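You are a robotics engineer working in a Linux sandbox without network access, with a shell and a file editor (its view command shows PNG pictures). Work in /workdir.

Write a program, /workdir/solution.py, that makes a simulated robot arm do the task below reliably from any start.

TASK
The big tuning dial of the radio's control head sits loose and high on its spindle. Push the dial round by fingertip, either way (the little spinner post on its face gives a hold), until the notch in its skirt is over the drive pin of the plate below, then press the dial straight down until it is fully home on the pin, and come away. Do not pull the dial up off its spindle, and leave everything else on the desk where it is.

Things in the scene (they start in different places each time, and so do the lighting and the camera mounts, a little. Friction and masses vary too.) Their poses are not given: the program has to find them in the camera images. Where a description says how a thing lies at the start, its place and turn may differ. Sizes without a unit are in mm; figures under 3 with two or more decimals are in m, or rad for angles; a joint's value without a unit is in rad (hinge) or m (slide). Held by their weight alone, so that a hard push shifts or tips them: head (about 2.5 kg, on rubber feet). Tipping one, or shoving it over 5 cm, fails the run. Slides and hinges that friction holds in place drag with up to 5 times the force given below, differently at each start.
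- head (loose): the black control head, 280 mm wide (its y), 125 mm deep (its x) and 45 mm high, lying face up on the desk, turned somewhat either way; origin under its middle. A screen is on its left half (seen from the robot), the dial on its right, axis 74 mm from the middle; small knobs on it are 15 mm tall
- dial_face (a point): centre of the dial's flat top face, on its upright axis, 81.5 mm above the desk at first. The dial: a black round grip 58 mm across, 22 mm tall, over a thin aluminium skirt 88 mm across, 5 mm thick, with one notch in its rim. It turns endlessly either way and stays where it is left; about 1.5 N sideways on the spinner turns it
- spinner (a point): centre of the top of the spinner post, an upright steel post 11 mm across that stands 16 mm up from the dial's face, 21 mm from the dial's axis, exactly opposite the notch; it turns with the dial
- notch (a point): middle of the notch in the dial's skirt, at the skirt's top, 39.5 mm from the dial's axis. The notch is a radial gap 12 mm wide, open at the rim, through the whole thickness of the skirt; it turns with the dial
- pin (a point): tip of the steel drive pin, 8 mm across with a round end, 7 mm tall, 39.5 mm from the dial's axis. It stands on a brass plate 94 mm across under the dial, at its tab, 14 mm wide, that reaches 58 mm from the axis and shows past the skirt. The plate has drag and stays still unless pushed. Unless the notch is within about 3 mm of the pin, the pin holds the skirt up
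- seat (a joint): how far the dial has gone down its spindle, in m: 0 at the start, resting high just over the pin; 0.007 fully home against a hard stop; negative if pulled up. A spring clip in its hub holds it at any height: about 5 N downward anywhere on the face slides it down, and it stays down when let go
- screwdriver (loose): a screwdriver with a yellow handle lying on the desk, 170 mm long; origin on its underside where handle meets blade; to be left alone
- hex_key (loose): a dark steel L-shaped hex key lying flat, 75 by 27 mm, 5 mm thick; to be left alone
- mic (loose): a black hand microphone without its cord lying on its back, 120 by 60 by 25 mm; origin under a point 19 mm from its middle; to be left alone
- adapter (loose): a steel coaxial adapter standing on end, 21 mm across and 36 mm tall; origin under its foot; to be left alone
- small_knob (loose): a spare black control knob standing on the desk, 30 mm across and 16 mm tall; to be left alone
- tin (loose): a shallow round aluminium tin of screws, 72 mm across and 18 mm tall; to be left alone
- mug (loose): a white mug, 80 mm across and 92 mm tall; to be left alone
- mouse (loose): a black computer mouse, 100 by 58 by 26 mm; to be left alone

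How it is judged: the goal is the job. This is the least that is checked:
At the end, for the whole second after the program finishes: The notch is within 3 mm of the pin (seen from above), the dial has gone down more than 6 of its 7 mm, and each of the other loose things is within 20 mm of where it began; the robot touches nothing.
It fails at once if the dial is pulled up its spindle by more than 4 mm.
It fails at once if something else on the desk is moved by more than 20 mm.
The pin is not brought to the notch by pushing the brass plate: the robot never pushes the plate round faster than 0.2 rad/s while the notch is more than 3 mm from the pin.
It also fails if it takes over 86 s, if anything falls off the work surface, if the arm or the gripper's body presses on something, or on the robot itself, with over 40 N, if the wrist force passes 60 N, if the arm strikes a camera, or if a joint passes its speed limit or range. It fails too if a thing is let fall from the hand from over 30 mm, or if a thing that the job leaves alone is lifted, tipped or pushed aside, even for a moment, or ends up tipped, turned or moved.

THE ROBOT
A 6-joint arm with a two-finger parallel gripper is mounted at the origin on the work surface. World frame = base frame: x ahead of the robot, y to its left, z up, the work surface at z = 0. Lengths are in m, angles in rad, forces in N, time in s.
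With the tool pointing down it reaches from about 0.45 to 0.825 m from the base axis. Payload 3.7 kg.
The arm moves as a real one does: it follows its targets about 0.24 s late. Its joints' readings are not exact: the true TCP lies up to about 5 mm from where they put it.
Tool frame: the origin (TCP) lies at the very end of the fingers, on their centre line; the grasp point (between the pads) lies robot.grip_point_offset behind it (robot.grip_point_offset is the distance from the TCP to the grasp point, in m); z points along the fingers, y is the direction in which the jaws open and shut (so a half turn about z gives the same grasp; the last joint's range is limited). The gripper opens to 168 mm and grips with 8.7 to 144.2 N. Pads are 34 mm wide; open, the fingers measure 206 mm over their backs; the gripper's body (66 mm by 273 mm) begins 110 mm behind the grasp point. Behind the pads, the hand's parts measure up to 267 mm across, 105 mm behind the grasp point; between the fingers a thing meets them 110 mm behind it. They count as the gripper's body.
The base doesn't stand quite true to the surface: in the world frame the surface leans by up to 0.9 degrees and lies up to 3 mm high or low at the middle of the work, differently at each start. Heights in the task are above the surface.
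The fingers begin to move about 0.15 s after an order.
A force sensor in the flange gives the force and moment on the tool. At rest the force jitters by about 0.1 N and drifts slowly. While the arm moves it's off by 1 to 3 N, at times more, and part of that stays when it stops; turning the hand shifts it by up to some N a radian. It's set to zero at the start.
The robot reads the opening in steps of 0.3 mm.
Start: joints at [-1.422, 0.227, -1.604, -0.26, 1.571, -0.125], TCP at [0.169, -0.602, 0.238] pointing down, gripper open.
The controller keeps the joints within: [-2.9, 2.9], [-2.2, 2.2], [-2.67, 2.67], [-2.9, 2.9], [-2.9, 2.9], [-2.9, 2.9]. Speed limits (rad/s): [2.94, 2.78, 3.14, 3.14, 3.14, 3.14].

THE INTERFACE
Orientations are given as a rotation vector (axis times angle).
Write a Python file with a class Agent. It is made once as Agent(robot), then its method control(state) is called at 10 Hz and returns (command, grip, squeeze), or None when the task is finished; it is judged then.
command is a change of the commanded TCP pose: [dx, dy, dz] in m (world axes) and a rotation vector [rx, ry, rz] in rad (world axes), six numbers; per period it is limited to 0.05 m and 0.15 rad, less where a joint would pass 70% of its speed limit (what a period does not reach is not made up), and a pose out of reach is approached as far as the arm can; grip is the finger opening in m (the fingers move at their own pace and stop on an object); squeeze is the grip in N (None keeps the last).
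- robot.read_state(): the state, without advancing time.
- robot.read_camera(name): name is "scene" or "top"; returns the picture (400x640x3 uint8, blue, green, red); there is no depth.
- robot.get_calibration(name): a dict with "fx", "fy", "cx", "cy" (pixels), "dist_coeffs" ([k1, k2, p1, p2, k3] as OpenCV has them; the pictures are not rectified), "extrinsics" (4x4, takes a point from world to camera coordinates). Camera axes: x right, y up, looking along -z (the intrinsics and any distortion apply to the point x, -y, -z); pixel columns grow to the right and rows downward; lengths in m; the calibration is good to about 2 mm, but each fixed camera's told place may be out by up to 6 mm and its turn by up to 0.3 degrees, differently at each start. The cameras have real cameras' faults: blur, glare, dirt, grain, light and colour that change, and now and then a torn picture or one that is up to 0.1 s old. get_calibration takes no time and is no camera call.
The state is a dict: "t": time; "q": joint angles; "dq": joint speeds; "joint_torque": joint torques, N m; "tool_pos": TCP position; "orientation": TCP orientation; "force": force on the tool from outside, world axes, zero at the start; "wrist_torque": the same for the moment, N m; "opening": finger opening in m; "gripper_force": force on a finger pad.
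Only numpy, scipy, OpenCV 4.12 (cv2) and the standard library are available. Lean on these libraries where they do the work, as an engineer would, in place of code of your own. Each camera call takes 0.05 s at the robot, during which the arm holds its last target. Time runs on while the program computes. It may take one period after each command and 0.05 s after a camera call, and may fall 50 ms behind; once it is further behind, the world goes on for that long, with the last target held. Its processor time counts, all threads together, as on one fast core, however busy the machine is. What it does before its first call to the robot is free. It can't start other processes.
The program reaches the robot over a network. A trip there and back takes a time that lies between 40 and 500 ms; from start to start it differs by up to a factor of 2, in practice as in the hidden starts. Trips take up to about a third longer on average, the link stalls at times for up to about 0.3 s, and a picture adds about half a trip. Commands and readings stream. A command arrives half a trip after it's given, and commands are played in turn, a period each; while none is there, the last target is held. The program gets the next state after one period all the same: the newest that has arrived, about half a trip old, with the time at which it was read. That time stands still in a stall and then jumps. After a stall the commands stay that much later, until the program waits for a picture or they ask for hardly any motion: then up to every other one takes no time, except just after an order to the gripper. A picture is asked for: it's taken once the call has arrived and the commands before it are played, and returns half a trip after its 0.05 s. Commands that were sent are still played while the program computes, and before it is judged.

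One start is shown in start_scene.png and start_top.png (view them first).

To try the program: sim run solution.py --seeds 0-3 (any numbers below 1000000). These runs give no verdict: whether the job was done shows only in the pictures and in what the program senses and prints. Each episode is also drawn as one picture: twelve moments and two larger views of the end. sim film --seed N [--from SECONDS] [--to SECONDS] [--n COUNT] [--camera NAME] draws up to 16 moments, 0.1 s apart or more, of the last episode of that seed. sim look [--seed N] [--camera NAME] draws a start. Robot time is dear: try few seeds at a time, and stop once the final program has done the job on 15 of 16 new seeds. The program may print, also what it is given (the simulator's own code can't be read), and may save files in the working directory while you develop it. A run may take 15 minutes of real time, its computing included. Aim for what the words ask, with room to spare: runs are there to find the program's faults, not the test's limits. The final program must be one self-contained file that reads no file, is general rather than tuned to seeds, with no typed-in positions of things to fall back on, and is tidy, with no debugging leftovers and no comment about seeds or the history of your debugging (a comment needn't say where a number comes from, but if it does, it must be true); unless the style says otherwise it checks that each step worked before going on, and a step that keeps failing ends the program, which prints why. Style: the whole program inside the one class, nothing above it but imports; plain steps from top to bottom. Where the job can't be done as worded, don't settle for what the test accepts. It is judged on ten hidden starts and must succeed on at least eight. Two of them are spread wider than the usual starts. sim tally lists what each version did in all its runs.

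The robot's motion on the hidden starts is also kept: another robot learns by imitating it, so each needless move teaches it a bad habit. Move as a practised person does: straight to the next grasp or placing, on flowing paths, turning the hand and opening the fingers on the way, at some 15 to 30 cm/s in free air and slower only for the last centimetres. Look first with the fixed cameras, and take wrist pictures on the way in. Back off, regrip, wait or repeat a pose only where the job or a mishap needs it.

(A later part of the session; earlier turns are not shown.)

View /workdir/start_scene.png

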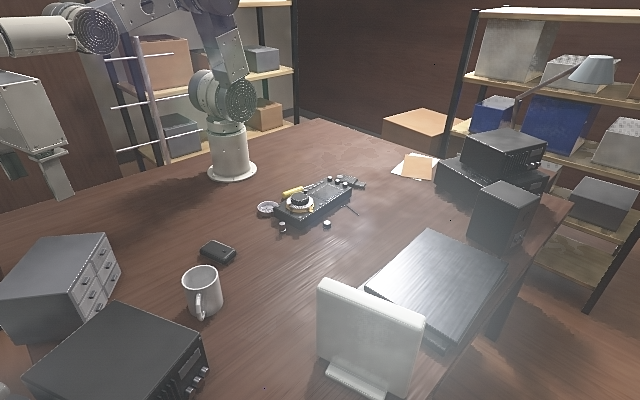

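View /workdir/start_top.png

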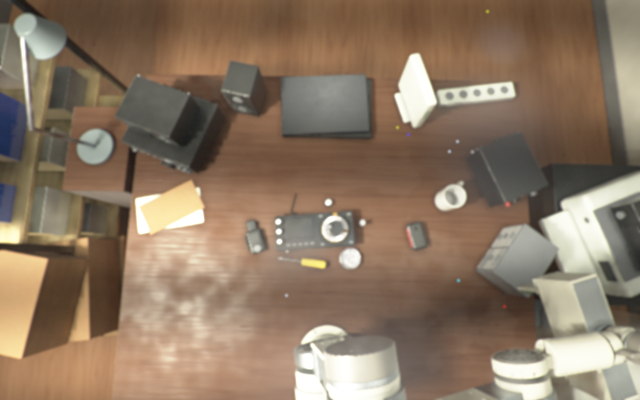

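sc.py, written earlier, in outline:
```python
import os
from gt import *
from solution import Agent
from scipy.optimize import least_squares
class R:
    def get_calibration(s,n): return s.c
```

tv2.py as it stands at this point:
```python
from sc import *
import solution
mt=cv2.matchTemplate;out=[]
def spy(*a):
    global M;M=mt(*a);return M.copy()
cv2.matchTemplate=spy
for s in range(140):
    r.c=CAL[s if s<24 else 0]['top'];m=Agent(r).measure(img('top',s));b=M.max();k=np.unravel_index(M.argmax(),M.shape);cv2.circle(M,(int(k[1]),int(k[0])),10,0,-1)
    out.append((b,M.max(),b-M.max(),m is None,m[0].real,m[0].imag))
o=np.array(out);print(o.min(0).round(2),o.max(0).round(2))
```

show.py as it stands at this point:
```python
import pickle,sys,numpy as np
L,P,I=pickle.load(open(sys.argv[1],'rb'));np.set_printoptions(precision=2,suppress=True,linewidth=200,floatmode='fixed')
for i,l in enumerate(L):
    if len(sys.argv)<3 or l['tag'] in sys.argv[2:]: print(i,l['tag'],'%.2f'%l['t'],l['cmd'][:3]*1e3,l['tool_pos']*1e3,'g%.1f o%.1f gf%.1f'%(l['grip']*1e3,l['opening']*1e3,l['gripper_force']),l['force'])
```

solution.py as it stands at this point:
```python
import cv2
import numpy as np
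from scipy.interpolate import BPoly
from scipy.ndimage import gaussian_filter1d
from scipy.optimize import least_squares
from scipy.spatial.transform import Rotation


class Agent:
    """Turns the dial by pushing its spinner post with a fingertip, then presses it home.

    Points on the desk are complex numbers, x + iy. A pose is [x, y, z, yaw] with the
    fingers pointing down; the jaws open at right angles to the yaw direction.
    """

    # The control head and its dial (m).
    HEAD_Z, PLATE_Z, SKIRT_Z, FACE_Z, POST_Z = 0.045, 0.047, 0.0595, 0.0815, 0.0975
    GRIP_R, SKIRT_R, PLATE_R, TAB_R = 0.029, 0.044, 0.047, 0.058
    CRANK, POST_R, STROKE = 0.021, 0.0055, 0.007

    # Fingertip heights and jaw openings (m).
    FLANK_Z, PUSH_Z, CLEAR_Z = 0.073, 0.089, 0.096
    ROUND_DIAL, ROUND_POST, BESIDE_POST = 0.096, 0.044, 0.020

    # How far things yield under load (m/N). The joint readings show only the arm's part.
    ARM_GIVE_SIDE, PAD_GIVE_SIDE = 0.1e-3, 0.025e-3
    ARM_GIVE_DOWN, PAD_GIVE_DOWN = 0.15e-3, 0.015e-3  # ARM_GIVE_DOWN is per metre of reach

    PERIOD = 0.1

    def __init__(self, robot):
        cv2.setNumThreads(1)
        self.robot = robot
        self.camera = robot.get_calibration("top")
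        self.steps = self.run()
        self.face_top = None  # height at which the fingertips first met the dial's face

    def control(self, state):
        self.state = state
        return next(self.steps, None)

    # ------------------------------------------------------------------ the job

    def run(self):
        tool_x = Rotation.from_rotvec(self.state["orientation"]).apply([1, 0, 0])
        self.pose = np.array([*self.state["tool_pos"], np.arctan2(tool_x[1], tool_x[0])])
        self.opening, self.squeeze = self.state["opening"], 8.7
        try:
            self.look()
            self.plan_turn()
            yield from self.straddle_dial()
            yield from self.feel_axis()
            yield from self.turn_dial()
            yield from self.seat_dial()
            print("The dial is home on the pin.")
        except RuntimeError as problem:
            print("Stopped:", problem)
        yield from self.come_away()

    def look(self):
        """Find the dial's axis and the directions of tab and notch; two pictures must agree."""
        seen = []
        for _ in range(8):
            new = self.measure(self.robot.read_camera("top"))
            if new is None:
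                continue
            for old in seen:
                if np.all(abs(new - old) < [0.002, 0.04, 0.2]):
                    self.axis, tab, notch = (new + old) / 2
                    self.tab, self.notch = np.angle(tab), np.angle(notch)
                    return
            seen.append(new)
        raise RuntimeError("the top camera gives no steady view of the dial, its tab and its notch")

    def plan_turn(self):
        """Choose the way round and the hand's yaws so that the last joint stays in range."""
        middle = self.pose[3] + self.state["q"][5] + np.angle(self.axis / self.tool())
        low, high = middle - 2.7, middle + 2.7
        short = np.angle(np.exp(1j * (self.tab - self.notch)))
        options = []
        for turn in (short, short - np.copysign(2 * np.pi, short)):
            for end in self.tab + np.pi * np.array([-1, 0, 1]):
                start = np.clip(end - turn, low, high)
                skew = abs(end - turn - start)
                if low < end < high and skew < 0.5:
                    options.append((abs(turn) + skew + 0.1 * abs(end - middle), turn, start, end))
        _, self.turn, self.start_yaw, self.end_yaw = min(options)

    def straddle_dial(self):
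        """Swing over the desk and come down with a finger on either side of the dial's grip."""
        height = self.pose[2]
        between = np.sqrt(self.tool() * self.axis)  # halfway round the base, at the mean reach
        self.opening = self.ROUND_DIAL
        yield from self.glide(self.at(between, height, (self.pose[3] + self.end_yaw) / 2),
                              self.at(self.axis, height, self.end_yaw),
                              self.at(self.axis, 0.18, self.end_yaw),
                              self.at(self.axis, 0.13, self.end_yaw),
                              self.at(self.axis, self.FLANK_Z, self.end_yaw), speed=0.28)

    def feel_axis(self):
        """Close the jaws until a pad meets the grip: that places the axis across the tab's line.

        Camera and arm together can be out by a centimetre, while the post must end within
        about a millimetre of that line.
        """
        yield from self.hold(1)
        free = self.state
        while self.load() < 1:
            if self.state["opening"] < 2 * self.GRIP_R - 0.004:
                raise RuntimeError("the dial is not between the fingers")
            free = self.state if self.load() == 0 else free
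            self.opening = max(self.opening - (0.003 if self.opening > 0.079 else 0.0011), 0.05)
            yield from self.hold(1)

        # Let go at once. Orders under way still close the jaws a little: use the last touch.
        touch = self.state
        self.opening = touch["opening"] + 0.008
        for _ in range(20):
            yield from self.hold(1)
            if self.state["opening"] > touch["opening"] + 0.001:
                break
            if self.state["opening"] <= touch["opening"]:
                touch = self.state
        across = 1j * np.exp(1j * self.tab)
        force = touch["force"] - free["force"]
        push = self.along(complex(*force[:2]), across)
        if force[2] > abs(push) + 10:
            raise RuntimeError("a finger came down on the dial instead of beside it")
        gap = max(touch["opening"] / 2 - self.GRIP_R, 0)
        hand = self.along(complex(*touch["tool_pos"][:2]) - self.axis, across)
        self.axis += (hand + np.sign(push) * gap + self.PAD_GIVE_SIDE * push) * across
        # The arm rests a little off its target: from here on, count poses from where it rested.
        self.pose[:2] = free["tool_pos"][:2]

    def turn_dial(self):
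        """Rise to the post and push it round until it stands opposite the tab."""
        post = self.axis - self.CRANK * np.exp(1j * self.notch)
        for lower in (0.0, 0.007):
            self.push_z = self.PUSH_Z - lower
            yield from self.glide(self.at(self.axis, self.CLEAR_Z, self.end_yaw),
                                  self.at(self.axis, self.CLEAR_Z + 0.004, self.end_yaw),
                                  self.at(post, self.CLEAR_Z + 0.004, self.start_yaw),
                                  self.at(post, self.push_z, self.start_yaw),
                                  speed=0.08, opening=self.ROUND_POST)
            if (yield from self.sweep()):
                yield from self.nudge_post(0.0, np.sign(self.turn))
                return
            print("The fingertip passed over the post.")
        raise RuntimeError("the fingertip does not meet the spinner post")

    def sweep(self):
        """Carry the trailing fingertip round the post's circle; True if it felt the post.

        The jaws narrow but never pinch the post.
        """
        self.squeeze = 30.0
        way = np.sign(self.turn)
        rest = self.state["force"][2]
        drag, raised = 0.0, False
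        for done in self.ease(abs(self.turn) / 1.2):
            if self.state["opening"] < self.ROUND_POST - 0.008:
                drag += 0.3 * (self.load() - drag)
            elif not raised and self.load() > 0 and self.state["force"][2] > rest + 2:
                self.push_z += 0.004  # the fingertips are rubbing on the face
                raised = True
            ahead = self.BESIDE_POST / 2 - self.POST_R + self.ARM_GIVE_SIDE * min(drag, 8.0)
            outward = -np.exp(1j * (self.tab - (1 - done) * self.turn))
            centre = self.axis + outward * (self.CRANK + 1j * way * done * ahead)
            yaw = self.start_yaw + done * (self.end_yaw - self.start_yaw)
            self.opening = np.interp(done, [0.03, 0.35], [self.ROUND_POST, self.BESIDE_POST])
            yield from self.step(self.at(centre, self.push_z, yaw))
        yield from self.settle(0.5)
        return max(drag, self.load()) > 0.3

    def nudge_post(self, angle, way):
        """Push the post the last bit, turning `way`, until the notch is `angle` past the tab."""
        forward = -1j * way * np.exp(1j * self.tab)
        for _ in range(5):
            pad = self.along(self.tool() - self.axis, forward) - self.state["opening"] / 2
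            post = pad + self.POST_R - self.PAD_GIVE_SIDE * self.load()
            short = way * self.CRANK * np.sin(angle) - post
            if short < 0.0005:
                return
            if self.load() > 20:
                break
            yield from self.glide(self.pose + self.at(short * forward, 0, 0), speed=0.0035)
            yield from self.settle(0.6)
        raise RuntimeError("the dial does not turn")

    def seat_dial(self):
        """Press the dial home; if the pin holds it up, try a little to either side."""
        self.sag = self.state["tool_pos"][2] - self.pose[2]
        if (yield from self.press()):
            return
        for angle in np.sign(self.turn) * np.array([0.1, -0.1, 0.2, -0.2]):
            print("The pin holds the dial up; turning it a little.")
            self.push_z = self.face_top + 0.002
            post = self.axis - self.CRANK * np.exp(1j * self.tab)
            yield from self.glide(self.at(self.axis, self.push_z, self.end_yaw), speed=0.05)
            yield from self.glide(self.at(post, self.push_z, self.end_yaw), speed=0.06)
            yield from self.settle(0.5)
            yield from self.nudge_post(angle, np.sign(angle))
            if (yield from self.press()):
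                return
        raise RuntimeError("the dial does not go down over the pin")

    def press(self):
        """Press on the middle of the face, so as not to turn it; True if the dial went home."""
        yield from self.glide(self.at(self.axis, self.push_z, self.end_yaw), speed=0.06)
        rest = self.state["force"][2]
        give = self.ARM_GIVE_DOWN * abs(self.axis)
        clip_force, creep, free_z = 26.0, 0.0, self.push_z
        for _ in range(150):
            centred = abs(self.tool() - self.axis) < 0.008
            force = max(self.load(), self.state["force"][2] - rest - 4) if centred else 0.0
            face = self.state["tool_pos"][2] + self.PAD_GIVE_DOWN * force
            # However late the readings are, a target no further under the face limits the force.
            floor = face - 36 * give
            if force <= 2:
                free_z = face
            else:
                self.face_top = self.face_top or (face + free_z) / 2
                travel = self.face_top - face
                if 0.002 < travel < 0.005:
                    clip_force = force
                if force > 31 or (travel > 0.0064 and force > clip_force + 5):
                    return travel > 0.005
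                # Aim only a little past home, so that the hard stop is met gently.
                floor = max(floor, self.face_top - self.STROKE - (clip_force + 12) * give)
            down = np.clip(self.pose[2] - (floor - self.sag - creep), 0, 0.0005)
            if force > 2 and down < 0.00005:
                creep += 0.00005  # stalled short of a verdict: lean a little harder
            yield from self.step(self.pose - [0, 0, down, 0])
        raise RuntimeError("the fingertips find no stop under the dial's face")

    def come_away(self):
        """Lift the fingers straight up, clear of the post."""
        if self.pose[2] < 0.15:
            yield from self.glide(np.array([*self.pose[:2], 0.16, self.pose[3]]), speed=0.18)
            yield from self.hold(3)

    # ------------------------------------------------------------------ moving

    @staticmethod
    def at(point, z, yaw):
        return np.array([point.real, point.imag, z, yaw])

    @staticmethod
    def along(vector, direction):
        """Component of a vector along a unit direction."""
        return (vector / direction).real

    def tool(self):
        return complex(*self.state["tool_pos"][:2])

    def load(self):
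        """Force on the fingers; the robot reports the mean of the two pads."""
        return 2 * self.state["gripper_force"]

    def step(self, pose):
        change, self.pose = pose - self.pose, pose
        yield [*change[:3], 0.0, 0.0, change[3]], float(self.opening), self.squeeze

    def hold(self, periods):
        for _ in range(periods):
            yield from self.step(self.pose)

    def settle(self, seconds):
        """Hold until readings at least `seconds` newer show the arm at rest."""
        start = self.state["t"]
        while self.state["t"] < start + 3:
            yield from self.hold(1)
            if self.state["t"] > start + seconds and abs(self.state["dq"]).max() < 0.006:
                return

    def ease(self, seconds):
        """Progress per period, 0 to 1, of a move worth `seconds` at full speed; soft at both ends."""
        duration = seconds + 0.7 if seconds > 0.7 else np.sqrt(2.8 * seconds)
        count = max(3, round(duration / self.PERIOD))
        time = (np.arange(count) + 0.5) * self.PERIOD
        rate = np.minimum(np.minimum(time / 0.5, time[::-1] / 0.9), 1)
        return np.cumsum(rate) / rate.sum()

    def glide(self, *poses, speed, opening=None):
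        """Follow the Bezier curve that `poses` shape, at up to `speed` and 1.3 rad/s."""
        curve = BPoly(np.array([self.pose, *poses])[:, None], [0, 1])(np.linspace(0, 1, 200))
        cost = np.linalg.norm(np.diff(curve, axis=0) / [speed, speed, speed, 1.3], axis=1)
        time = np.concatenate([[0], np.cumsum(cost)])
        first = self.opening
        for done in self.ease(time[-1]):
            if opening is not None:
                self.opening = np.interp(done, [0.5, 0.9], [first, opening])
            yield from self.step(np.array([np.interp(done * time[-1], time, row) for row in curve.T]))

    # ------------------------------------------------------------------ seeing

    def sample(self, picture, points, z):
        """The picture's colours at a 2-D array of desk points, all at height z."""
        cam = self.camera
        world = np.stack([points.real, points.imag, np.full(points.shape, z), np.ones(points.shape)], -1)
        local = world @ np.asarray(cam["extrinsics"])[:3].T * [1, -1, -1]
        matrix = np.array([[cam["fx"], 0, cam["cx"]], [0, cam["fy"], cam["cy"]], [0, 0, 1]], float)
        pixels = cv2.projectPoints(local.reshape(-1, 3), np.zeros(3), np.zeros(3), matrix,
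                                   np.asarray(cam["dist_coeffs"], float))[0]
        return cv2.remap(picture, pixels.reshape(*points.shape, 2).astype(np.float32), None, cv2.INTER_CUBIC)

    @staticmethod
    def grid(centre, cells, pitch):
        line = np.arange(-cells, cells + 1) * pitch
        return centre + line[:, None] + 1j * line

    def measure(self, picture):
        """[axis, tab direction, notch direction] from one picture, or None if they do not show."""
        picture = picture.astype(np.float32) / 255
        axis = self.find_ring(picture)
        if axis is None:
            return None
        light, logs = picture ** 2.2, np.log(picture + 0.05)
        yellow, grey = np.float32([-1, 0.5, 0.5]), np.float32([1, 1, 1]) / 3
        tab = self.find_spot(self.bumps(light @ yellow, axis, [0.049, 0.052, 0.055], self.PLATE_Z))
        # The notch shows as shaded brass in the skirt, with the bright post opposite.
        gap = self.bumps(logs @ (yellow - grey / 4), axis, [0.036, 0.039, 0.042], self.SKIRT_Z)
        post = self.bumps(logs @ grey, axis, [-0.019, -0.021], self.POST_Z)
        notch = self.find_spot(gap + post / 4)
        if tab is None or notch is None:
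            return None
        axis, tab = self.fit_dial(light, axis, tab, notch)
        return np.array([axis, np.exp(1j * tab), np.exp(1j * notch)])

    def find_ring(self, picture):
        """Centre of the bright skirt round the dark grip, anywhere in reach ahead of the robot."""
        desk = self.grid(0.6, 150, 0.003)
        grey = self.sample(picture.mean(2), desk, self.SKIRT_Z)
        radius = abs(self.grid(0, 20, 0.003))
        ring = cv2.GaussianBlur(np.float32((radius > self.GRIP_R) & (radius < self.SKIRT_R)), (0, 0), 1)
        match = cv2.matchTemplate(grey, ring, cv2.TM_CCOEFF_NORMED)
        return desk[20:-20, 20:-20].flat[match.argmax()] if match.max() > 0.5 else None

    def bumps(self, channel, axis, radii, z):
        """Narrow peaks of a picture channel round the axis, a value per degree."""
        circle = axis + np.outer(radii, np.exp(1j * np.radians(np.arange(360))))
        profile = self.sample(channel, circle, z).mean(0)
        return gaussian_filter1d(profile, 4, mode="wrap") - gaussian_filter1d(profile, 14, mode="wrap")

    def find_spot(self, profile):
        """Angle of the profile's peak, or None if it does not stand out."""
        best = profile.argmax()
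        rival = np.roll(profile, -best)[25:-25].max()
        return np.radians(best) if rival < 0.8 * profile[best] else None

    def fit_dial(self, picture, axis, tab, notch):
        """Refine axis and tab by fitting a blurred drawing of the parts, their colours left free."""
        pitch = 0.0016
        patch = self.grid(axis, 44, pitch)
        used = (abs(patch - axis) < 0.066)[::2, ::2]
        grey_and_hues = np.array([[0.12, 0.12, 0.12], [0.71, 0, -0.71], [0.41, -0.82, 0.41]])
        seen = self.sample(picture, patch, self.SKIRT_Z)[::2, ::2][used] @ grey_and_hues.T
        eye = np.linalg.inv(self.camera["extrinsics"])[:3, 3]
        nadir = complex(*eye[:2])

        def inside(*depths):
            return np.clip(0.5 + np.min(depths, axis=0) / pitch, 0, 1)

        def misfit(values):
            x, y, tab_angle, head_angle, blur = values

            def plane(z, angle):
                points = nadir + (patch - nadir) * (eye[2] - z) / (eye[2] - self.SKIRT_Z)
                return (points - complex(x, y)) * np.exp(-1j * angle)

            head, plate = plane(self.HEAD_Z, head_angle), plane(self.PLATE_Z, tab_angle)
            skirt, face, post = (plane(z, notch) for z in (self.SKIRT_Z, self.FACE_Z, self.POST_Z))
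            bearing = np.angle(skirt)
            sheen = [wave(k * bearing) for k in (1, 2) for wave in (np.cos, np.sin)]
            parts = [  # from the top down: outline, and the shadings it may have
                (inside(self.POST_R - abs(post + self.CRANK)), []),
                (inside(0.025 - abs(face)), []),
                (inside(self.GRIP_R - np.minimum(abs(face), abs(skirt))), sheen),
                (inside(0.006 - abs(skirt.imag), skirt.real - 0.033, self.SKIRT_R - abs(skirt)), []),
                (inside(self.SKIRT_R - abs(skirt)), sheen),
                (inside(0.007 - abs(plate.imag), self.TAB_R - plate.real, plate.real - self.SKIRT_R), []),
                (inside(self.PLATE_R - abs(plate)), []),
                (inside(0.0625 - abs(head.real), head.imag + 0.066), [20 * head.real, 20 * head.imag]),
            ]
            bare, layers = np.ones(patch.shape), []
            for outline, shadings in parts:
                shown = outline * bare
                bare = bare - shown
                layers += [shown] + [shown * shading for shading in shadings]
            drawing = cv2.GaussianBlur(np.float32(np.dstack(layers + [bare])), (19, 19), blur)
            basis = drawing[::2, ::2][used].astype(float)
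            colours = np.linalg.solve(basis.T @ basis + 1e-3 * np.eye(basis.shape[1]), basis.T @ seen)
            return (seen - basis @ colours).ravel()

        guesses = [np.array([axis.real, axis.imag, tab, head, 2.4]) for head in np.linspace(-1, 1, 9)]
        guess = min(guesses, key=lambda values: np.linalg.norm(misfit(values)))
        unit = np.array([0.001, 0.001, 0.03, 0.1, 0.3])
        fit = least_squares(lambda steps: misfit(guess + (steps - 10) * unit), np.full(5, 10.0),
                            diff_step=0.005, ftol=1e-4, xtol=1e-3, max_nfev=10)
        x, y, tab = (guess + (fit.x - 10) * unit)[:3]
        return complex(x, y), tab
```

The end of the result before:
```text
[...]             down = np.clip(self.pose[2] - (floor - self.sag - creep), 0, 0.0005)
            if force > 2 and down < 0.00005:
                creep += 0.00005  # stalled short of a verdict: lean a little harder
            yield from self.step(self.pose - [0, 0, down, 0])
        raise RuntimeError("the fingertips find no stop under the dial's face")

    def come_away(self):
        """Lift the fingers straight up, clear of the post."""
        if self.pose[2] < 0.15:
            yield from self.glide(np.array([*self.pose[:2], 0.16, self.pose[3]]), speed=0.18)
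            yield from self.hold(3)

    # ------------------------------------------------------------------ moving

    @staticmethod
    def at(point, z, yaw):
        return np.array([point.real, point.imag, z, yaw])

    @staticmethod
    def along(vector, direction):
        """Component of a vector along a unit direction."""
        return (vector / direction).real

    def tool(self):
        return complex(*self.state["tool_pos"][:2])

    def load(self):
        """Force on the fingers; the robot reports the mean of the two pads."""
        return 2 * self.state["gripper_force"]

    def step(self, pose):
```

```bash
cd /workdir; python3 - <<'E'
s=open('/workdir/solution.py').read()
a=s.index('    def measure(');b=s.index('    def fit_dial')
s=s[:a]+'''    def measure(self, picture):
        """[axis, tab direction, notch direction] from one picture, or None if they do not show."""
        picture = picture.astype(np.float32) / 255
        light, logs = picture ** 2.2, np.log(picture + 0.05)
        yellow, grey = np.float32([-1, 0.5, 0.5]), np.float32([1, 1, 1]) / 3
        dials = []
        for likeness, axis in self.find_rings(picture):
            brass = self.bumps(light @ yellow, axis, [0.049, 0.052, 0.055], self.PLATE_Z)
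            # The notch shows as shaded brass in the skirt, with the bright post opposite.
            gap = self.bumps(logs @ (yellow - grey / 4), axis, [0.036, 0.039, 0.042], self.SKIRT_Z)
            post = self.bumps(logs @ grey, axis, [-0.019, -0.021], self.POST_Z)
            tab, tab_clarity = self.find_peak(brass)
            notch, notch_clarity = self.find_peak(gap + post / 4)
            if min(tab_clarity, notch_clarity) > 0.25:
                dials.append((likeness + tab_clarity + notch_clarity, axis, tab, notch))
        if not dials:
            return None
        _, axis, tab, notch = max(dials, key=lambda dial: dial[0])
        axis, tab = self.fit_dial(light, axis, tab, notch)
        return np.array([axis, np.exp(1j * tab), np.exp(1j * notch)])

    def find_rings(self, picture):
        """Likeness and centre of each bright ring of the skirt's size ahead of the robot."""
        desk = self.grid(0.6, 150, 0.003)
        grey = self.sample(picture.mean(2), desk, self.SKIRT_Z)
        radius = abs(self.grid(0, 20, 0.003))
        ring = cv2.GaussianBlur(np.float32((radius > self.GRIP_R) & (radius < self.SKIRT_R)), (0, 0), 1)
        match = cv2.matchTemplate(grey, ring, cv2.TM_CCOEFF_NORMED)
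        peaks = (match > 0.5) & (match == cv2.dilate(match, np.ones((21, 21), np.uint8)))
        return zip(match[peaks], desk[20:-20, 20:-20][peaks])

    def bumps(self, channel, axis, radii, z):
        """Narrow peaks of a picture channel round the axis, a value per degree."""
        circle = axis + np.outer(radii, np.exp(1j * np.radians(np.arange(360))))
        profile = self.sample(channel, circle, z).mean(0)
        return gaussian_filter1d(profile, 4, mode="wrap") - gaussian_filter1d(profile, 14, mode="wrap")

    @staticmethod
    def find_peak(profile):
        """Angle of the profile's peak, and the share by which it tops its best rival."""
        best = profile.argmax()
        rival = np.roll(profile, -best)[25:-25].max()
        return np.radians(best), 1 - rival / max(profile[best], 1e-9)

'''+s[b:]
s=s.replace('''        give = self.ARM_GIVE_DOWN * abs(self.axis)
''','''        give = self.ARM_GIVE_DOWN * abs(self.axis)
''').replace("# However late the readings are, a target no further under the face limits the force.","# Keeping the target this near the face bounds the force, however late the readings are.")
open('/workdir/solution.py','w').write(s)
E
cat > tv2.py <<'E'
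from sc import *
src=open('solution.py').read().replace("        if not dials:","        OUT.append(sorted([(d[0],d[1]) for d in dials],key=lambda d:-d[0]))\n        if not dials:")
OUT=[];ns={'OUT':OUT};exec(src,ns);M=[]
for s in range(140):
    r.c=CAL[s if s<24 else 0]['top'];M.append(ns['Agent'](r).measure(img('top',s)))
print('none',sum(m is None for m in M),'min best',min(o[0][0] for o in OUT))
for s,o in enumerate(OUT):
    if len(o)>1:print(s,[(round(float(a),2),np.round(b,2)) for a,b in o])
A=np.array([m[0] for m in M]);print(A.real.min(),A.real.max(),A.imag.min(),A.imag.max())
E
python3 tv2.py; cat solution.py tail.py > dev.py; sim run dev.py --seeds 200-203 | grep -v -e drawn -e printed
```

```text
none 0 min best 1.9199222
36 [(2.61, np.complex128(0.5+0j)), (1.68, np.complex128(0.59-0.37j))]
59 [(2.49, np.complex128(0.44-0.08j)), (1.48, np.complex128(0.58-0.38j))]
87 [(2.42, np.complex128(0.52+0.03j)), (1.28, np.complex128(0.63-0.39j))]
88 [(2.62, np.complex128(0.48+0.03j)), (1.7, np.complex128(0.59-0.38j))]
94 [(2.61, np.complex128(0.61-0.01j)), (1.62, np.complex128(0.55-0.38j))]
106 [(2.59, np.complex128(0.57-0.12j)), (1.91, np.complex128(0.61-0.37j))]
0.4303318435393293 0.6900502644318876 -0.23071866777269037 0.13088624464531332
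seed 200: ran (24.27 s, 0.18 s of it while the program computed)
  peaks (forces smoothed over 0.04 s; joint_speed as a share of its limit): {'wrist_N': 21.81, 'joint_speed': 0.41}
    axis (0.5176+0.1189j) tab,notch,turn,y0,y1 [  21.4 -148.   169.4 -148.    21.4]
    felt offset 1.3
    post at 0.01 mm, load 1.3
    press True top 86.9 travel 7.3 F 3 10 10 10 10 10 10 10 10 10 10 10 10 10 12
    The dial is home on the pin.
     feel_@5.2 turn_@8.6 seat_@15.9 come_@21.2 @22.6 data/r_5175.pkl
seed 201: ran (24.15 s, 0.2 s of it while the program computed)
  peaks (forces smoothed over 0.04 s; joint_speed as a share of its limit): {'wrist_N': 19.66, 'joint_speed': 0.41}
    axis (0.5135-0.0036j) tab,notch,turn,y0,y1 [   3.  -179.   182.  -162.3    3. ]
    felt offset -4.0
    post at -0.06 mm, load 1.7
    press True top 82.9 travel 7.3 F 5 10 10 10 10 10 10 10 10 10 10 10 10 10 14
    The dial is home on the pin.
     feel_@4.6 turn_@7.6 seat_@14.9 come_@21.1 @22.6 data/r_5135.pkl
seed 202: ran (25.5 s, 0.28 s of it while the program computed)
  peaks (forces smoothed over 0.04 s; joint_speed as a share of its limit): {'wrist_N': 39.89, 'joint_speed': 0.41}
    axis (0.5271-0.0249j) tab,notch,turn,y0,y1 [ -16.   169.   175.  -164.6  -16. ]
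    felt offset -0.5
    post at -0.08 mm, load 14.5
    press True top 89.4 travel 8.8 F 10 4 11 13 20 26 30
    The dial is home on the pin.
     feel_@4.5 turn_@7.9 seat_@18.7 come_@22.6 @24.0 data/r_5270.pkl
seed 203: ran (20.03 s, 0.23 s of it while the program computed)
  peaks (forces smoothed over 0.04 s; joint_speed as a share of its limit): {'wrist_N': 15.75, 'joint_speed': 0.4}
    axis (0.4645-0.013j) tab,notch,turn,y0,y1 [ -8. -99.  91. -99.  -8.]
    felt offset -8.4
    post at -0.10 mm, load 1.0
    press True top 87.2 travel 7.3 F 2 6 6 6 6 6 6 6 6 6 6 6 6 6
    The dial is home on the pin.
     feel_@4.6 turn_@6.8 seat_@12.0 come_@17.0 @18.4 data/r_4645.pkl
4 run
```

```bash
cd /workdir; python3 show.py data/r_5270.pkl | sed -n '58,215p' | sed 's/turn_dial.turn_dial/T/;s/seat_dial.press.press/P/' | awk 'NR<10||NR>35'
```

View /workdir/pics/film_49_202.png

```bash
cd /workdir; ls pics | grep 202
```

```text
57 feel_axis 6.58 [527.10 -24.85  73.00] [527.12 -25.02  73.15] g61.5 o67.2 gf0.0 [-1.36 -0.36  0.38]
58 feel_axis 6.68 [527.10 -24.85  73.00] [527.12 -25.02  73.14] g60.4 o66.0 gf0.0 [-1.38 -0.46  0.07]
59 feel_axis 6.80 [527.10 -24.85  73.00] [527.12 -25.02  73.15] g59.3 o64.4 gf0.0 [-1.28 -0.50  0.25]
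60 feel_axis 6.90 [527.10 -24.85  73.00] [527.12 -25.01  73.14] g58.2 o63.5 gf0.0 [-1.34 -0.46 -0.11]
61 feel_axis 7.00 [527.10 -24.85  73.00] [527.12 -25.02  73.15] g57.1 o62.3 gf0.0 [-1.28 -0.42  0.10]
62 feel_axis 7.09 [527.10 -24.85  73.00] [527.12 -25.02  73.14] g56.0 o61.4 gf0.0 [-1.35 -0.40  0.19]
63 feel_axis 7.20 [527.10 -24.85  73.00] [527.12 -25.01  73.15] g54.9 o60.2 gf0.0 [-1.20 -0.45  0.17]
64 feel_axis 7.30 [527.10 -24.85  73.00] [527.12 -25.02  73.14] g53.8 o59.0 gf0.0 [-1.35 -0.36  0.40]
65 feel_axis 7.39 [527.10 -24.85  73.00] [527.10 -25.12  73.15] g66.1 o58.1 gf1.3 [-2.07 -2.06  0.69]
92 T.glide 10.10 [545.71 -28.95  93.81] [540.54 -27.93  98.21] g44.0 o55.3 gf0.0 [0.19 0.34 0.40]
93 T.glide 10.19 [546.32 -29.07  93.04] [541.41 -28.11  97.91] g44.0 o52.9 gf0.0 [0.63 0.70 0.46]
94 T.glide 10.30 [546.82 -29.16  92.21] [542.31 -28.29  97.34] g44.0 o50.2 gf0.0 [ 0.31 -0.56 -0.46]
95 T.glide 10.40 [547.20 -29.24  91.33] [543.06 -28.44  96.67] g44.0 o48.0 gf0.0 [ 0.24 -0.22 -0.56]
96 T.glide 10.50 [547.45 -29.29  90.37] [543.95 -28.61  96.06] g44.0 o45.9 gf0.0 [ 0.55  0.21 -0.53]
97 T.glide 10.57 [547.57 -29.31  89.43] [544.58 -28.74  95.58] g44.0 o44.4 gf0.0 [ 0.76 -0.62 -0.12]
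98 T.glide 10.69 [547.58 -29.31  89.00] [545.44 -28.91  94.77] g44.0 o44.1 gf0.0 [ 0.92 -0.06  0.07]
99 T.sweep 10.79 [547.63 -29.04  89.00] [546.06 -29.03  94.01] g44.0 o44.1 gf0.0 [ 0.95 -0.27  0.09]
100 T.sweep 10.90 [547.76 -28.23  89.00] [546.60 -29.14  93.11] g44.0 o44.1 gf0.0 [ 1.24 -0.42  0.01]
101 T.sweep 11.00 [547.91 -26.86  89.00] [546.97 -29.21  92.22] g43.5 o44.1 gf0.0 [ 1.04 -1.01 -0.48]
102 T.sweep 11.09 [547.97 -24.94  89.00] [547.23 -29.27  91.40] g41.5 o44.1 gf0.0 [ 1.01 -0.81  0.20]
103 T.sweep 11.20 [547.78 -22.48  89.00] [547.52 -29.32  90.51] g38.8 o44.1 gf0.0 [ 1.13 -0.98  0.79]
104 T.sweep 11.28 [547.24 -19.79  89.00] [547.57 -29.33  89.90] g35.8 o44.1 gf0.0 [ 1.03 -0.93 -0.14]
105 T.sweep 11.40 [546.35 -17.19  89.00] [547.60 -29.22  89.44] g32.8 o44.1 gf0.0 [ 0.78 -0.44 -0.10]
106 T.sweep 11.50 [545.14 -14.73  89.00] [547.64 -28.38  89.25] g29.8 o43.8 gf0.0 [ 1.31 -0.87  0.11]
107 T.sweep 11.59 [543.61 -12.45  89.00] [547.71 -27.05  89.20] g26.7 o42.0 gf0.0 [ 1.40 -1.68  0.44]
108 T.sweep 11.70 [541.80 -10.38  89.00] [547.87 -24.99  89.24] g23.7 o39.2 gf0.0 [ 1.34 -1.74  0.15]
109 T.sweep 11.79 [539.73  -8.56  89.00] [548.05 -22.93  89.31] g20.7 o36.5 gf0.0 [ 1.16 -1.40 -0.30]
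110 T.sweep 11.90 [537.45  -7.03  89.00] [547.54 -20.24  89.16] g20.0 o33.4 gf0.0 [ 0.59 -0.78 -0.99]
111 T.sweep 11.99 [534.94  -5.78  89.00] [546.98 -18.05  89.36] g20.0 o30.7 gf2.0 [ 5.37 -3.12 -1.52]
112 T.sweep 12.10 [532.27  -4.87  89.00] [546.13 -15.62  89.75] g20.0 o27.4 gf2.9 [ 7.27 -2.94 -5.04]
113 T.sweep 12.18 [529.51  -4.32  89.00] [544.89 -13.73  89.74] g20.0 o24.9 gf2.8 [ 7.32 -0.75 -4.67]
114 T.sweep 12.29 [526.68  -4.14  89.00] [543.00 -11.26  89.74] g20.0 o21.6 gf3.4 [ 7.26 -0.64 -2.74]
115 T.sweep 12.40 [523.86  -4.33  89.00] [540.91  -8.95  89.81] g20.0 o20.4 gf3.5 [ 8.65  1.04 -3.53]
116 T.sweep 12.50 [521.10  -4.90  89.00] [538.69  -7.13  89.85] g20.0 o20.1 gf3.5 [ 8.02  0.72 -3.52]
117 T.sweep 12.60 [518.43  -5.82  89.00] [536.24  -5.64  89.85] g20.0 o20.1 gf3.6 [ 9.21  3.40 -3.98]
118 T.sweep 12.70 [515.91  -7.09  89.00] [533.64  -4.49  89.86] g20.0 o20.1 gf3.7 [ 9.36  4.11 -2.54]
119 T.sweep 12.79 [513.57  -8.69  89.00] [531.15  -3.73  89.86] g20.0 o20.1 gf3.8 [ 8.09  4.82 -2.87]
120 T.sweep 12.89 [511.46 -10.57  89.00] [528.40  -3.11  89.87] g20.0 o20.1 gf3.9 [ 7.63  5.34 -3.03]
121 T.sweep 13.00 [509.61 -12.73  89.00] [525.42  -2.47  89.87] g20.0 o20.1 gf4.1 [ 7.31  7.06 -2.47]
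122 T.sweep 13.10 [508.13 -14.99  89.00] [522.70  -2.58  89.85] g20.0 o20.1 gf4.2 [ 6.64  7.63 -1.44]
123 T.sweep 13.20 [507.06 -17.12  89.00] [520.07  -3.27  89.83] g20.0 o20.1 gf4.4 [ 5.20  9.38 -2.08]
124 T.sweep 13.30 [506.34 -19.04  89.00] [517.58  -4.32  89.81] g20.0 o20.1 gf4.6 [ 4.88  9.47 -1.87]
125 T.sweep 13.39 [505.87 -20.71  89.00] [515.46  -5.57  89.79] g20.0 o20.1 gf4.8 [ 4.49  9.80 -0.74]
126 T.sweep 13.49 [505.59 -22.10  89.00] [513.36  -7.23  89.76] g20.0 o20.1 gf5.0 [ 3.33 10.39 -0.74]
127 T.sweep 13.59 [505.44 -23.20  89.00] [511.54  -9.13  89.73] g20.0 o20.1 gf5.2 [ 2.60 12.06  0.10]
128 T.sweep 13.70 [505.36 -23.99  89.00] [509.95 -11.31  89.69] g20.0 o20.1 gf5.4 [ 1.46 12.37  1.43]
129 T.sweep 13.80 [505.33 -24.46  89.00] [508.86 -13.25  89.66] g20.0 o20.1 gf5.6 [ 0.86 12.04  1.17]
130 T.sweep 13.89 [505.32 -24.62  89.00] [508.15 -14.87  89.63] g20.0 o20.1 gf5.7 [ 0.74 12.44  1.93]
131 T.sweep.settle 14.00 [505.32 -24.62  89.00] [507.56 -16.57  89.59] g20.0 o20.1 gf5.9 [ 0.06 11.98  2.45]
132 T.sweep.settle 14.10 [505.32 -24.62  89.00] [507.22 -17.88  89.57] g20.0 o20.1 gf6.0 [-1.08 12.43  2.46]
133 T.sweep.settle 14.18 [505.32 -24.62  89.00] [507.04 -18.76  89.56] g20.0 o20.1 gf6.1 [-0.90 12.46  2.95]
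134 T.sweep.settle 14.29 [505.32 -24.62  89.00] [506.91 -19.61  89.55] g20.0 o20.1 gf6.2 [-1.20 12.35  3.67]
135 T.sweep.settle 14.38 [505.32 -24.62  89.00] [506.85 -20.02  89.53] g20.0 o20.1 gf6.2 [-1.23 12.58  3.26]
136 T.sweep.settle 14.50 [505.32 -24.62  89.00] [506.82 -20.30  89.53] g20.0 o20.1 gf6.3 [-1.46 12.69  3.79]
137 T.sweep.settle 14.59 [505.32 -24.62  89.00] [506.80 -20.37  89.52] g20.0 o20.1 gf6.3 [-1.41 12.69  3.21]
138 T.sweep.settle 14.70 [505.32 -24.62  89.00] [506.80 -20.40  89.51] g20.0 o20.1 gf6.3 [-1.77 12.36  3.67]
139 T.sweep.settle 14.79 [505.32 -24.62  89.00] [506.80 -20.40  89.52] g20.0 o20.1 gf6.3 [-1.80 12.37  3.31]
140 T.nudge_post.glide 14.90 [505.31 -24.66  89.00] [506.79 -20.42  89.52] g20.0 o20.1 gf6.3 [-1.69 12.37  3.62]
141 T.nudge_post.glide 14.97 [505.28 -24.76  89.00] [506.80 -20.41  89.52] g20.0 o20.1 gf6.3 [-1.77 12.29  3.39]
142 T.nudge_post.glide 15.10 [505.23 -24.94  89.00] [506.80 -20.42  89.52] g20.0 o20.1 gf6.3 [-1.58 12.61  3.20]
143 T.nudge_post.glide 15.20 [505.16 -25.18  89.00] [506.80 -20.42  89.52] g20.0 o20.1 gf6.3 [-1.79 12.34  3.33]
144 T.nudge_post.glide 15.27 [505.07 -25.49  89.00] [506.80 -20.41  89.52] g20.0 o20.1 gf6.3 [-1.83 12.48  3.22]
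145 T.nudge_post.glide 15.39 [504.97 -25.84  89.00] [506.80 -20.43  89.52] g20.0 o20.1 gf6.4 [-1.95 12.58  3.59]
146 T.nudge_post.glide 15.50 [504.87 -26.19  89.00] [506.80 -20.44  89.52] g20.0 o20.1 gf6.4 [-1.67 12.62  3.85]
147 T.nudge_post.glide 15.58 [504.77 -26.54  89.00] [506.80 -20.46  89.52] g20.0 o20.1 gf6.6 [-1.59 12.78  3.50]
148 T.nudge_post.glide 15.70 [504.67 -26.89  89.00] [506.74 -20.51  89.53] g20.0 o20.1 gf6.8 [-1.92 13.60  3.69]
149 T.nudge_post.glide 15.80 [504.58 -27.22  89.00] [506.71 -20.57  89.54] g20.0 o20.1 gf7.2 [-1.70 14.37  4.03]
150 T.nudge_post.glide 15.89 [504.49 -27.51  89.00] [506.59 -20.91  89.50] g20.0 o20.1 gf6.1 [-1.64 12.11  3.18]
151 T.nudge_post.glide 16.00 [504.42 -27.76  89.00] [506.53 -21.25  89.53] g20.0 o20.1 gf6.0 [-1.48 12.15  2.90]
152 T.nudge_post.glide 16.10 [504.36 -27.98  89.00] [506.41 -21.63  89.51] g20.0 o20.1 gf7.2 [-1.95 14.48  4.87]
153 T.nudge_post.glide 16.18 [504.31 -28.15  89.00] [506.33 -21.83  89.51] g20.0 o20.1 gf5.7 [-1.48 11.84  2.72]
154 T.nudge_post.glide 16.30 [504.27 -28.29  89.00] [506.24 -22.25  89.53] g20.0 o20.1 gf6.8 [-1.78 14.90  3.88]
155 T.nudge_post.glide 16.40 [504.24 -28.38  89.00] [506.10 -22.65  89.49] g20.0 o20.1 gf6.9 [-2.02 14.51  4.91]
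156 T.nudge_post.glide 16.50 [504.23 -28.44  89.00] [506.07 -22.76  89.52] g20.0 o20.1 gf7.1 [-1.85 15.23  4.50]
157 T.nudge_post.glide 16.60 [504.22 -28.46  89.00] [505.95 -23.14  89.49] g20.0 o20.1 gf6.7 [-2.40 13.99  4.98]
158 T.nudge_post.settle 16.68 [504.22 -28.46  89.00] [505.95 -23.24  89.52] g20.0 o20.1 gf7.2 [-2.16 15.34  5.23]
159 T.nudge_post.settle 16.80 [504.22 -28.46  89.00] [505.84 -23.50  89.48] g20.0 o20.1 gf6.0 [-2.36 12.28  4.42]
160 T.nudge_post.settle 16.90 [504.22 -28.46  89.00] [505.83 -23.66  89.50] g20.0 o20.1 gf6.9 [-2.25 14.55  5.44]
161 T.nudge_post.settle 16.99 [504.22 -28.46  89.00] [505.80 -23.69  89.51] g20.0 o20.1 gf7.1 [-2.55 14.80  5.23]
162 T.nudge_post.settle 17.10 [504.22 -28.46  89.00] [505.79 -23.71  89.51] g20.0 o20.1 gf7.1 [-2.83 15.10  5.55]
163 T.nudge_post.settle 17.19 [504.22 -28.46  89.00] [505.77 -23.71  89.50] g20.0 o20.1 gf7.1 [-2.37 15.00  5.55]
164 T.nudge_post.glide 17.30 [504.21 -28.49  89.00] [505.78 -23.71  89.50] g20.0 o20.1 gf7.1 [-2.29 14.67  5.30]
165 T.nudge_post.glide 17.40 [504.18 -28.59  89.00] [505.77 -23.71  89.50] g20.0 o20.1 gf7.2 [-2.48 14.80  5.50]
166 T.nudge_post.glide 17.49 [504.14 -28.75  89.00] [505.77 -23.71  89.50] g20.0 o20.1 gf7.2 [-2.65 14.76  5.46]
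167 T.nudge_post.glide 17.59 [504.10 -28.87  89.00] [505.77 -23.72  89.50] g20.0 o20.1 gf7.2 [-2.52 14.69  5.56]
168 T.nudge_post.glide 17.70 [504.08 -28.96  89.00] [505.77 -23.71  89.51] g20.0 o20.1 gf7.2 [-2.48 14.95  5.43]
169 T.nudge_post.glide 17.80 [504.06 -29.01  89.00] [505.77 -23.72  89.50] g20.0 o20.1 gf7.2 [-2.51 15.35  5.64]
170 T.nudge_post.glide 17.89 [504.06 -29.03  89.00] [505.76 -23.73  89.51] g20.0 o20.1 gf7.3 [-2.43 15.19  5.64]
171 T.nudge_post.settle 18.00 [504.06 -29.03  89.00] [505.69 -23.93  89.48] g20.0 o20.1 gf5.8 [-2.49 12.37  3.94]
172 T.nudge_post.settle 18.10 [504.06 -29.03  89.00] [505.69 -24.12  89.48] g20.0 o20.1 gf6.9 [-2.64 14.52  5.15]
173 T.nudge_post.settle 18.20 [504.06 -29.03  89.00] [505.68 -24.17  89.51] g20.0 o20.1 gf7.1 [-2.55 14.88  5.32]
174 T.nudge_post.settle 18.30 [504.06 -29.03  89.00] [505.65 -24.19  89.51] g20.0 o20.1 gf7.2 [-2.40 14.98  4.72]
175 T.nudge_post.settle 18.40 [504.06 -29.03  89.00] [505.64 -24.20  89.51] g20.0 o20.1 gf7.2 [-2.78 15.01  4.96]
176 T.nudge_post.settle 18.49 [504.06 -29.03  89.00] [505.64 -24.21  89.51] g20.0 o20.1 gf7.2 [-2.33 15.25  5.27]
177 T.nudge_post.settle 18.60 [504.06 -29.03  89.00] [505.64 -24.21  89.51] g20.0 o20.1 gf7.3 [-2.35 15.14  5.32]
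178 P.glide 18.70 [504.69 -28.93  89.00] [505.64 -24.21  89.51] g20.0 o20.1 gf7.3 [-2.44 15.15  5.19]
179 P.glide 18.79 [506.60 -28.61  89.00] [505.63 -24.21  89.51] g20.0 o20.1 gf7.3 [-2.36 15.23  4.89]
180 P.glide 18.90 [509.79 -28.10  89.00] [505.63 -24.21  89.51] g20.0 o20.1 gf7.3 [-2.47 15.15  5.16]
181 P.glide 19.00 [514.24 -27.37  89.00] [505.63 -24.21  89.51] g20.0 o20.1 gf7.3 [-2.53 15.38  4.87]
182 P.glide 19.10 [518.13 -26.74  89.00] [505.63 -24.21  89.51] g20.0 o20.1 gf7.3 [-2.51 15.05  4.94]
183 P.glide 19.19 [521.31 -26.23  89.00] [505.63 -24.22  89.50] g20.0 o20.1 gf7.3 [-2.58 15.34  5.12]
184 P.glide 19.30 [523.79 -25.82  89.00] [506.37 -24.69  89.55] g20.0 o20.1 gf5.5 [-4.15 12.18  2.60]
185 P.glide 19.40 [525.55 -25.54  89.00] [508.45 -24.84  89.57] g20.0 o20.1 gf5.5 [-3.70 11.09  1.98]
186 P.glide 19.48 [526.61 -25.36  89.00] [511.07 -24.70  89.58] g20.0 o20.1 gf4.9 [-2.90 10.12  0.84]
187 P.glide 19.60 [526.97 -25.31  89.00] [515.20 -24.80  89.50] g20.0 o20.1 gf3.4 [-1.98  6.80 -0.31]
188 P 19.70 [526.97 -25.31  88.50] [518.51 -25.17  89.42] g20.0 o20.1 gf1.8 [-2.57  2.99  0.43]
189 P 19.77 [526.97 -25.31  88.00] [520.40 -25.58  89.36] g20.0 o20.1 gf1.2 [-1.84  1.85 -0.34]
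190 P 19.90 [526.97 -25.31  87.50] [523.44 -26.23  89.28] g20.0 o20.1 gf0.0 [-1.83 -0.38 -0.11]
191 P 20.00 [526.97 -25.31  87.00] [525.12 -26.04  89.27] g20.0 o20.1 gf0.0 [-1.13 -0.66 -0.47]
192 P 20.09 [526.97 -25.31  86.50] [526.05 -25.78  89.23] g20.0 o20.1 gf0.0 [-1.80 -1.01 -0.27]
193 P 20.21 [526.97 -25.31  86.00] [526.52 -25.56  88.94] g20.0 o20.1 gf0.0 [-1.40 -0.71 -0.34]
194 P 20.30 [526.97 -25.31  85.50] [526.40 -25.43  88.36] g20.0 o20.1 gf0.0 [-1.59 -0.86 -0.77]
195 P 20.40 [526.97 -25.31  85.00] [526.65 -25.42  87.99] g20.0 o20.1 gf0.0 [-1.92 -1.02  0.07]
196 P 20.50 [526.97 -25.31  84.50] [526.96 -25.46  87.70] g20.0 o20.1 gf0.0 [-1.84 -0.83 -0.17]
197 P 20.60 [526.97 -25.31  84.06] [527.27 -25.50  87.42] g20.0 o20.1 gf0.0 [-1.60 -0.65 -0.10]
198 P 20.70 [526.97 -25.31  83.80] [527.56 -25.55  87.15] g20.0 o20.1 gf0.0 [-1.97 -0.42  0.01]
199 P 20.80 [526.97 -25.31  83.30] [527.51 -25.53  86.60] g20.0 o20.1 gf0.0 [-1.41 -0.76 -0.36]
200 P 20.90 [526.97 -25.31  82.80] [527.24 -25.47  85.86] g20.0 o20.1 gf0.0 [-2.12 -0.96  0.21]
201 P 20.99 [526.97 -25.31  82.30] [527.11 -25.44  85.29] g20.0 o20.1 gf0.0 [-1.92 -0.91 -0.30]
202 P 21.10 [526.97 -25.31  81.80] [527.03 -25.41  84.72] g20.0 o20.1 gf0.0 [-1.47 -0.47  0.05]
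203 P 21.20 [526.97 -25.31  81.30] [527.00 -25.42  84.30] g20.0 o20.1 gf0.0 [-1.71 -0.97 -0.15]
204 P 21.29 [526.97 -25.31  80.80] [527.00 -25.42  83.94] g20.0 o20.1 gf0.0 [-1.39 -0.56  0.31]
205 P 21.38 [526.97 -25.31  80.30] [527.00 -25.39  83.56] g20.0 o20.1 gf0.0 [-1.62 -0.29  0.17]
206 P 21.48 [526.97 -25.31  79.80] [526.98 -25.34  83.00] g20.0 o20.1 gf0.0 [-1.50 -0.34 -0.04]
207 P 21.60 [526.97 -25.31  79.53] [527.25 -25.41  82.73] g20.0 o20.1 gf5.3 [-7.68 -0.07 10.54]
208 P 21.70 [526.97 -25.31  79.20] [527.30 -25.42  82.40] g20.0 o20.1 gf5.3 [-8.65 -0.04 10.47]
209 P 21.80 [526.97 -25.31  78.89] [527.30 -25.42  81.95] g20.0 o20.1 gf6.5 [-10.45  -0.07  12.79]
210 P 21.89 [526.97 -25.31  78.89] [527.34 -25.43  81.56] g20.0 o20.1 gf8.1 [-12.58   0.57  15.78]
211 P 21.99 [526.97 -25.31  78.84] [527.39 -25.45  81.18] g20.0 o20.1 gf10.0 [-15.76   0.88  19.65]
212 P 22.09 [526.97 -25.31  78.79] [527.43 -25.48  80.89] g20.0 o20.1 gf11.6 [-17.58   1.77  22.83]
213 P 22.20 [526.97 -25.31  78.79] [527.48 -25.50  80.63] g20.0 o20.1 gf13.1 [-19.96   2.57  25.96]
214 P 22.27 [526.97 -25.31  78.74] [527.52 -25.52  80.46] g20.0 o20.1 gf14.1 [-21.10   2.81  27.72]
```

```text
The path /workdir/pics/film_49_202.png does not exist. Please provide a valid path.
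```

```text
film_59_202.png
```

```bash
cd /workdir; sim film --seed 202 --from 10.5 --to 24 --n 6 --camera scene; sim look --seed 202 --camera top; python3 - <<'E'
import pickle,numpy as np
from scipy.spatial.transform import Rotation as R
L,_,I=pickle.load(open('data/r_5270.pkl','rb'))
for i in list(range(106,140,2))+[150,177]:
    l=L[i];M=R.from_rotvec(l['orientation']).as_matrix();y=np.arctan2(M[1,0],M[0,0]);p=complex(*l['tool_pos'][:2])-I['axis']
    F=M.T@l['force'];T=M.T@l['wrist_torque']
    print(i,'yaw %.0f pos %.1f@%.0f'%(np.degrees(y),abs(p)*1e3,np.degrees(np.angle(-p))),'load %.1f'%(2*l['gripper_force']),'F',F.round(1),'T',T.round(3),'lever %.1f'%(1e3*T[2]/F[1]))
E
ls -t pics | head -3
```

View /workdir/pics/film_59_202.png

```text
picture: /workdir/pics/part_0_202.png
picture: /workdir/pics/look_183.png
106 yaw -161 pos 20.9@172 load 0.0 F [-1.  -1.3 -0.1] T [-0.016 -0.002  0.003] lever -2.2
108 yaw -154 pos 20.9@-179 load 0.0 F [-0.4 -2.2 -0.1] T [-0.016 -0.006  0.007] lever -3.2
110 yaw -143 pos 21.2@-166 load 0.0 F [-0. -1.  1.] T [-0.005 -0.032 -0.009] lever 9.0
112 yaw -132 pos 21.5@-153 load 5.9 F [-2.6 -7.4  5.1] T [ 1.578 -0.713 -0.089] lever 12.0
114 yaw -120 pos 21.3@-139 load 6.8 F [-3.1 -6.6  2.8] T [ 1.806 -0.946 -0.093] lever 14.1
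116 yaw -108 pos 21.6@-123 load 7.0 F [-3.1 -7.4  3.5] T [ 1.924 -1.13  -0.101] lever 13.7
118 yaw -96 pos 21.9@-108 load 7.3 F [-5.1 -8.9  2.6] T [ 2.015 -1.197 -0.096] lever 10.9
120 yaw -85 pos 22.2@-94 load 7.7 F [-4.6 -8.1  3.1] T [ 2.133 -1.25  -0.102] lever 12.6
122 yaw -72 pos 23.1@-79 load 8.4 F [-5.2 -8.7  1.5] T [ 2.33  -1.401 -0.093] lever 10.8
124 yaw -60 pos 23.0@-66 load 9.2 F [-5.8 -8.9  1.9] T [ 2.551 -1.423 -0.087] lever 9.7
126 yaw -49 pos 22.6@-53 load 10.0 F [-5.6 -9.3  0.8] T [ 2.782 -1.4   -0.086] lever 9.2
128 yaw -37 pos 22.0@-39 load 10.8 F [ -6.3 -10.7  -1.3] T [ 3.    -1.296 -0.075] lever 7.0
130 yaw -29 pos 21.5@-29 load 11.5 F [ -5.3 -11.3  -1.8] T [ 3.187 -1.203 -0.084] lever 7.4
132 yaw -22 pos 21.1@-21 load 12.1 F [ -5.6 -11.2  -2.3] T [ 3.354 -1.095 -0.063] lever 5.6
134 yaw -18 pos 20.8@-16 load 12.4 F [ -4.9 -11.4  -3.6] T [ 3.451 -1.026 -0.065] lever 5.7
136 yaw -16 pos 20.8@-14 load 12.6 F [ -5.  -11.8  -3.7] T [ 3.504 -1.003 -0.057] lever 4.9
138 yaw -16 pos 20.8@-14 load 12.6 F [ -5.1 -11.4  -3.6] T [ 3.521 -0.999 -0.047] lever 4.1
150 yaw -16 pos 20.8@-12 load 12.1 F [ -4.9 -11.2  -3.1] T [ 3.346 -0.957 -0.059] lever 5.2
177 yaw -16 pos 21.4@-3 load 14.5 F [ -6.4 -14.   -5.2] T [ 4.046 -1.375 -0.085] lever 6.0
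look_183.png
part_0_202.png
film_59_203.png
```

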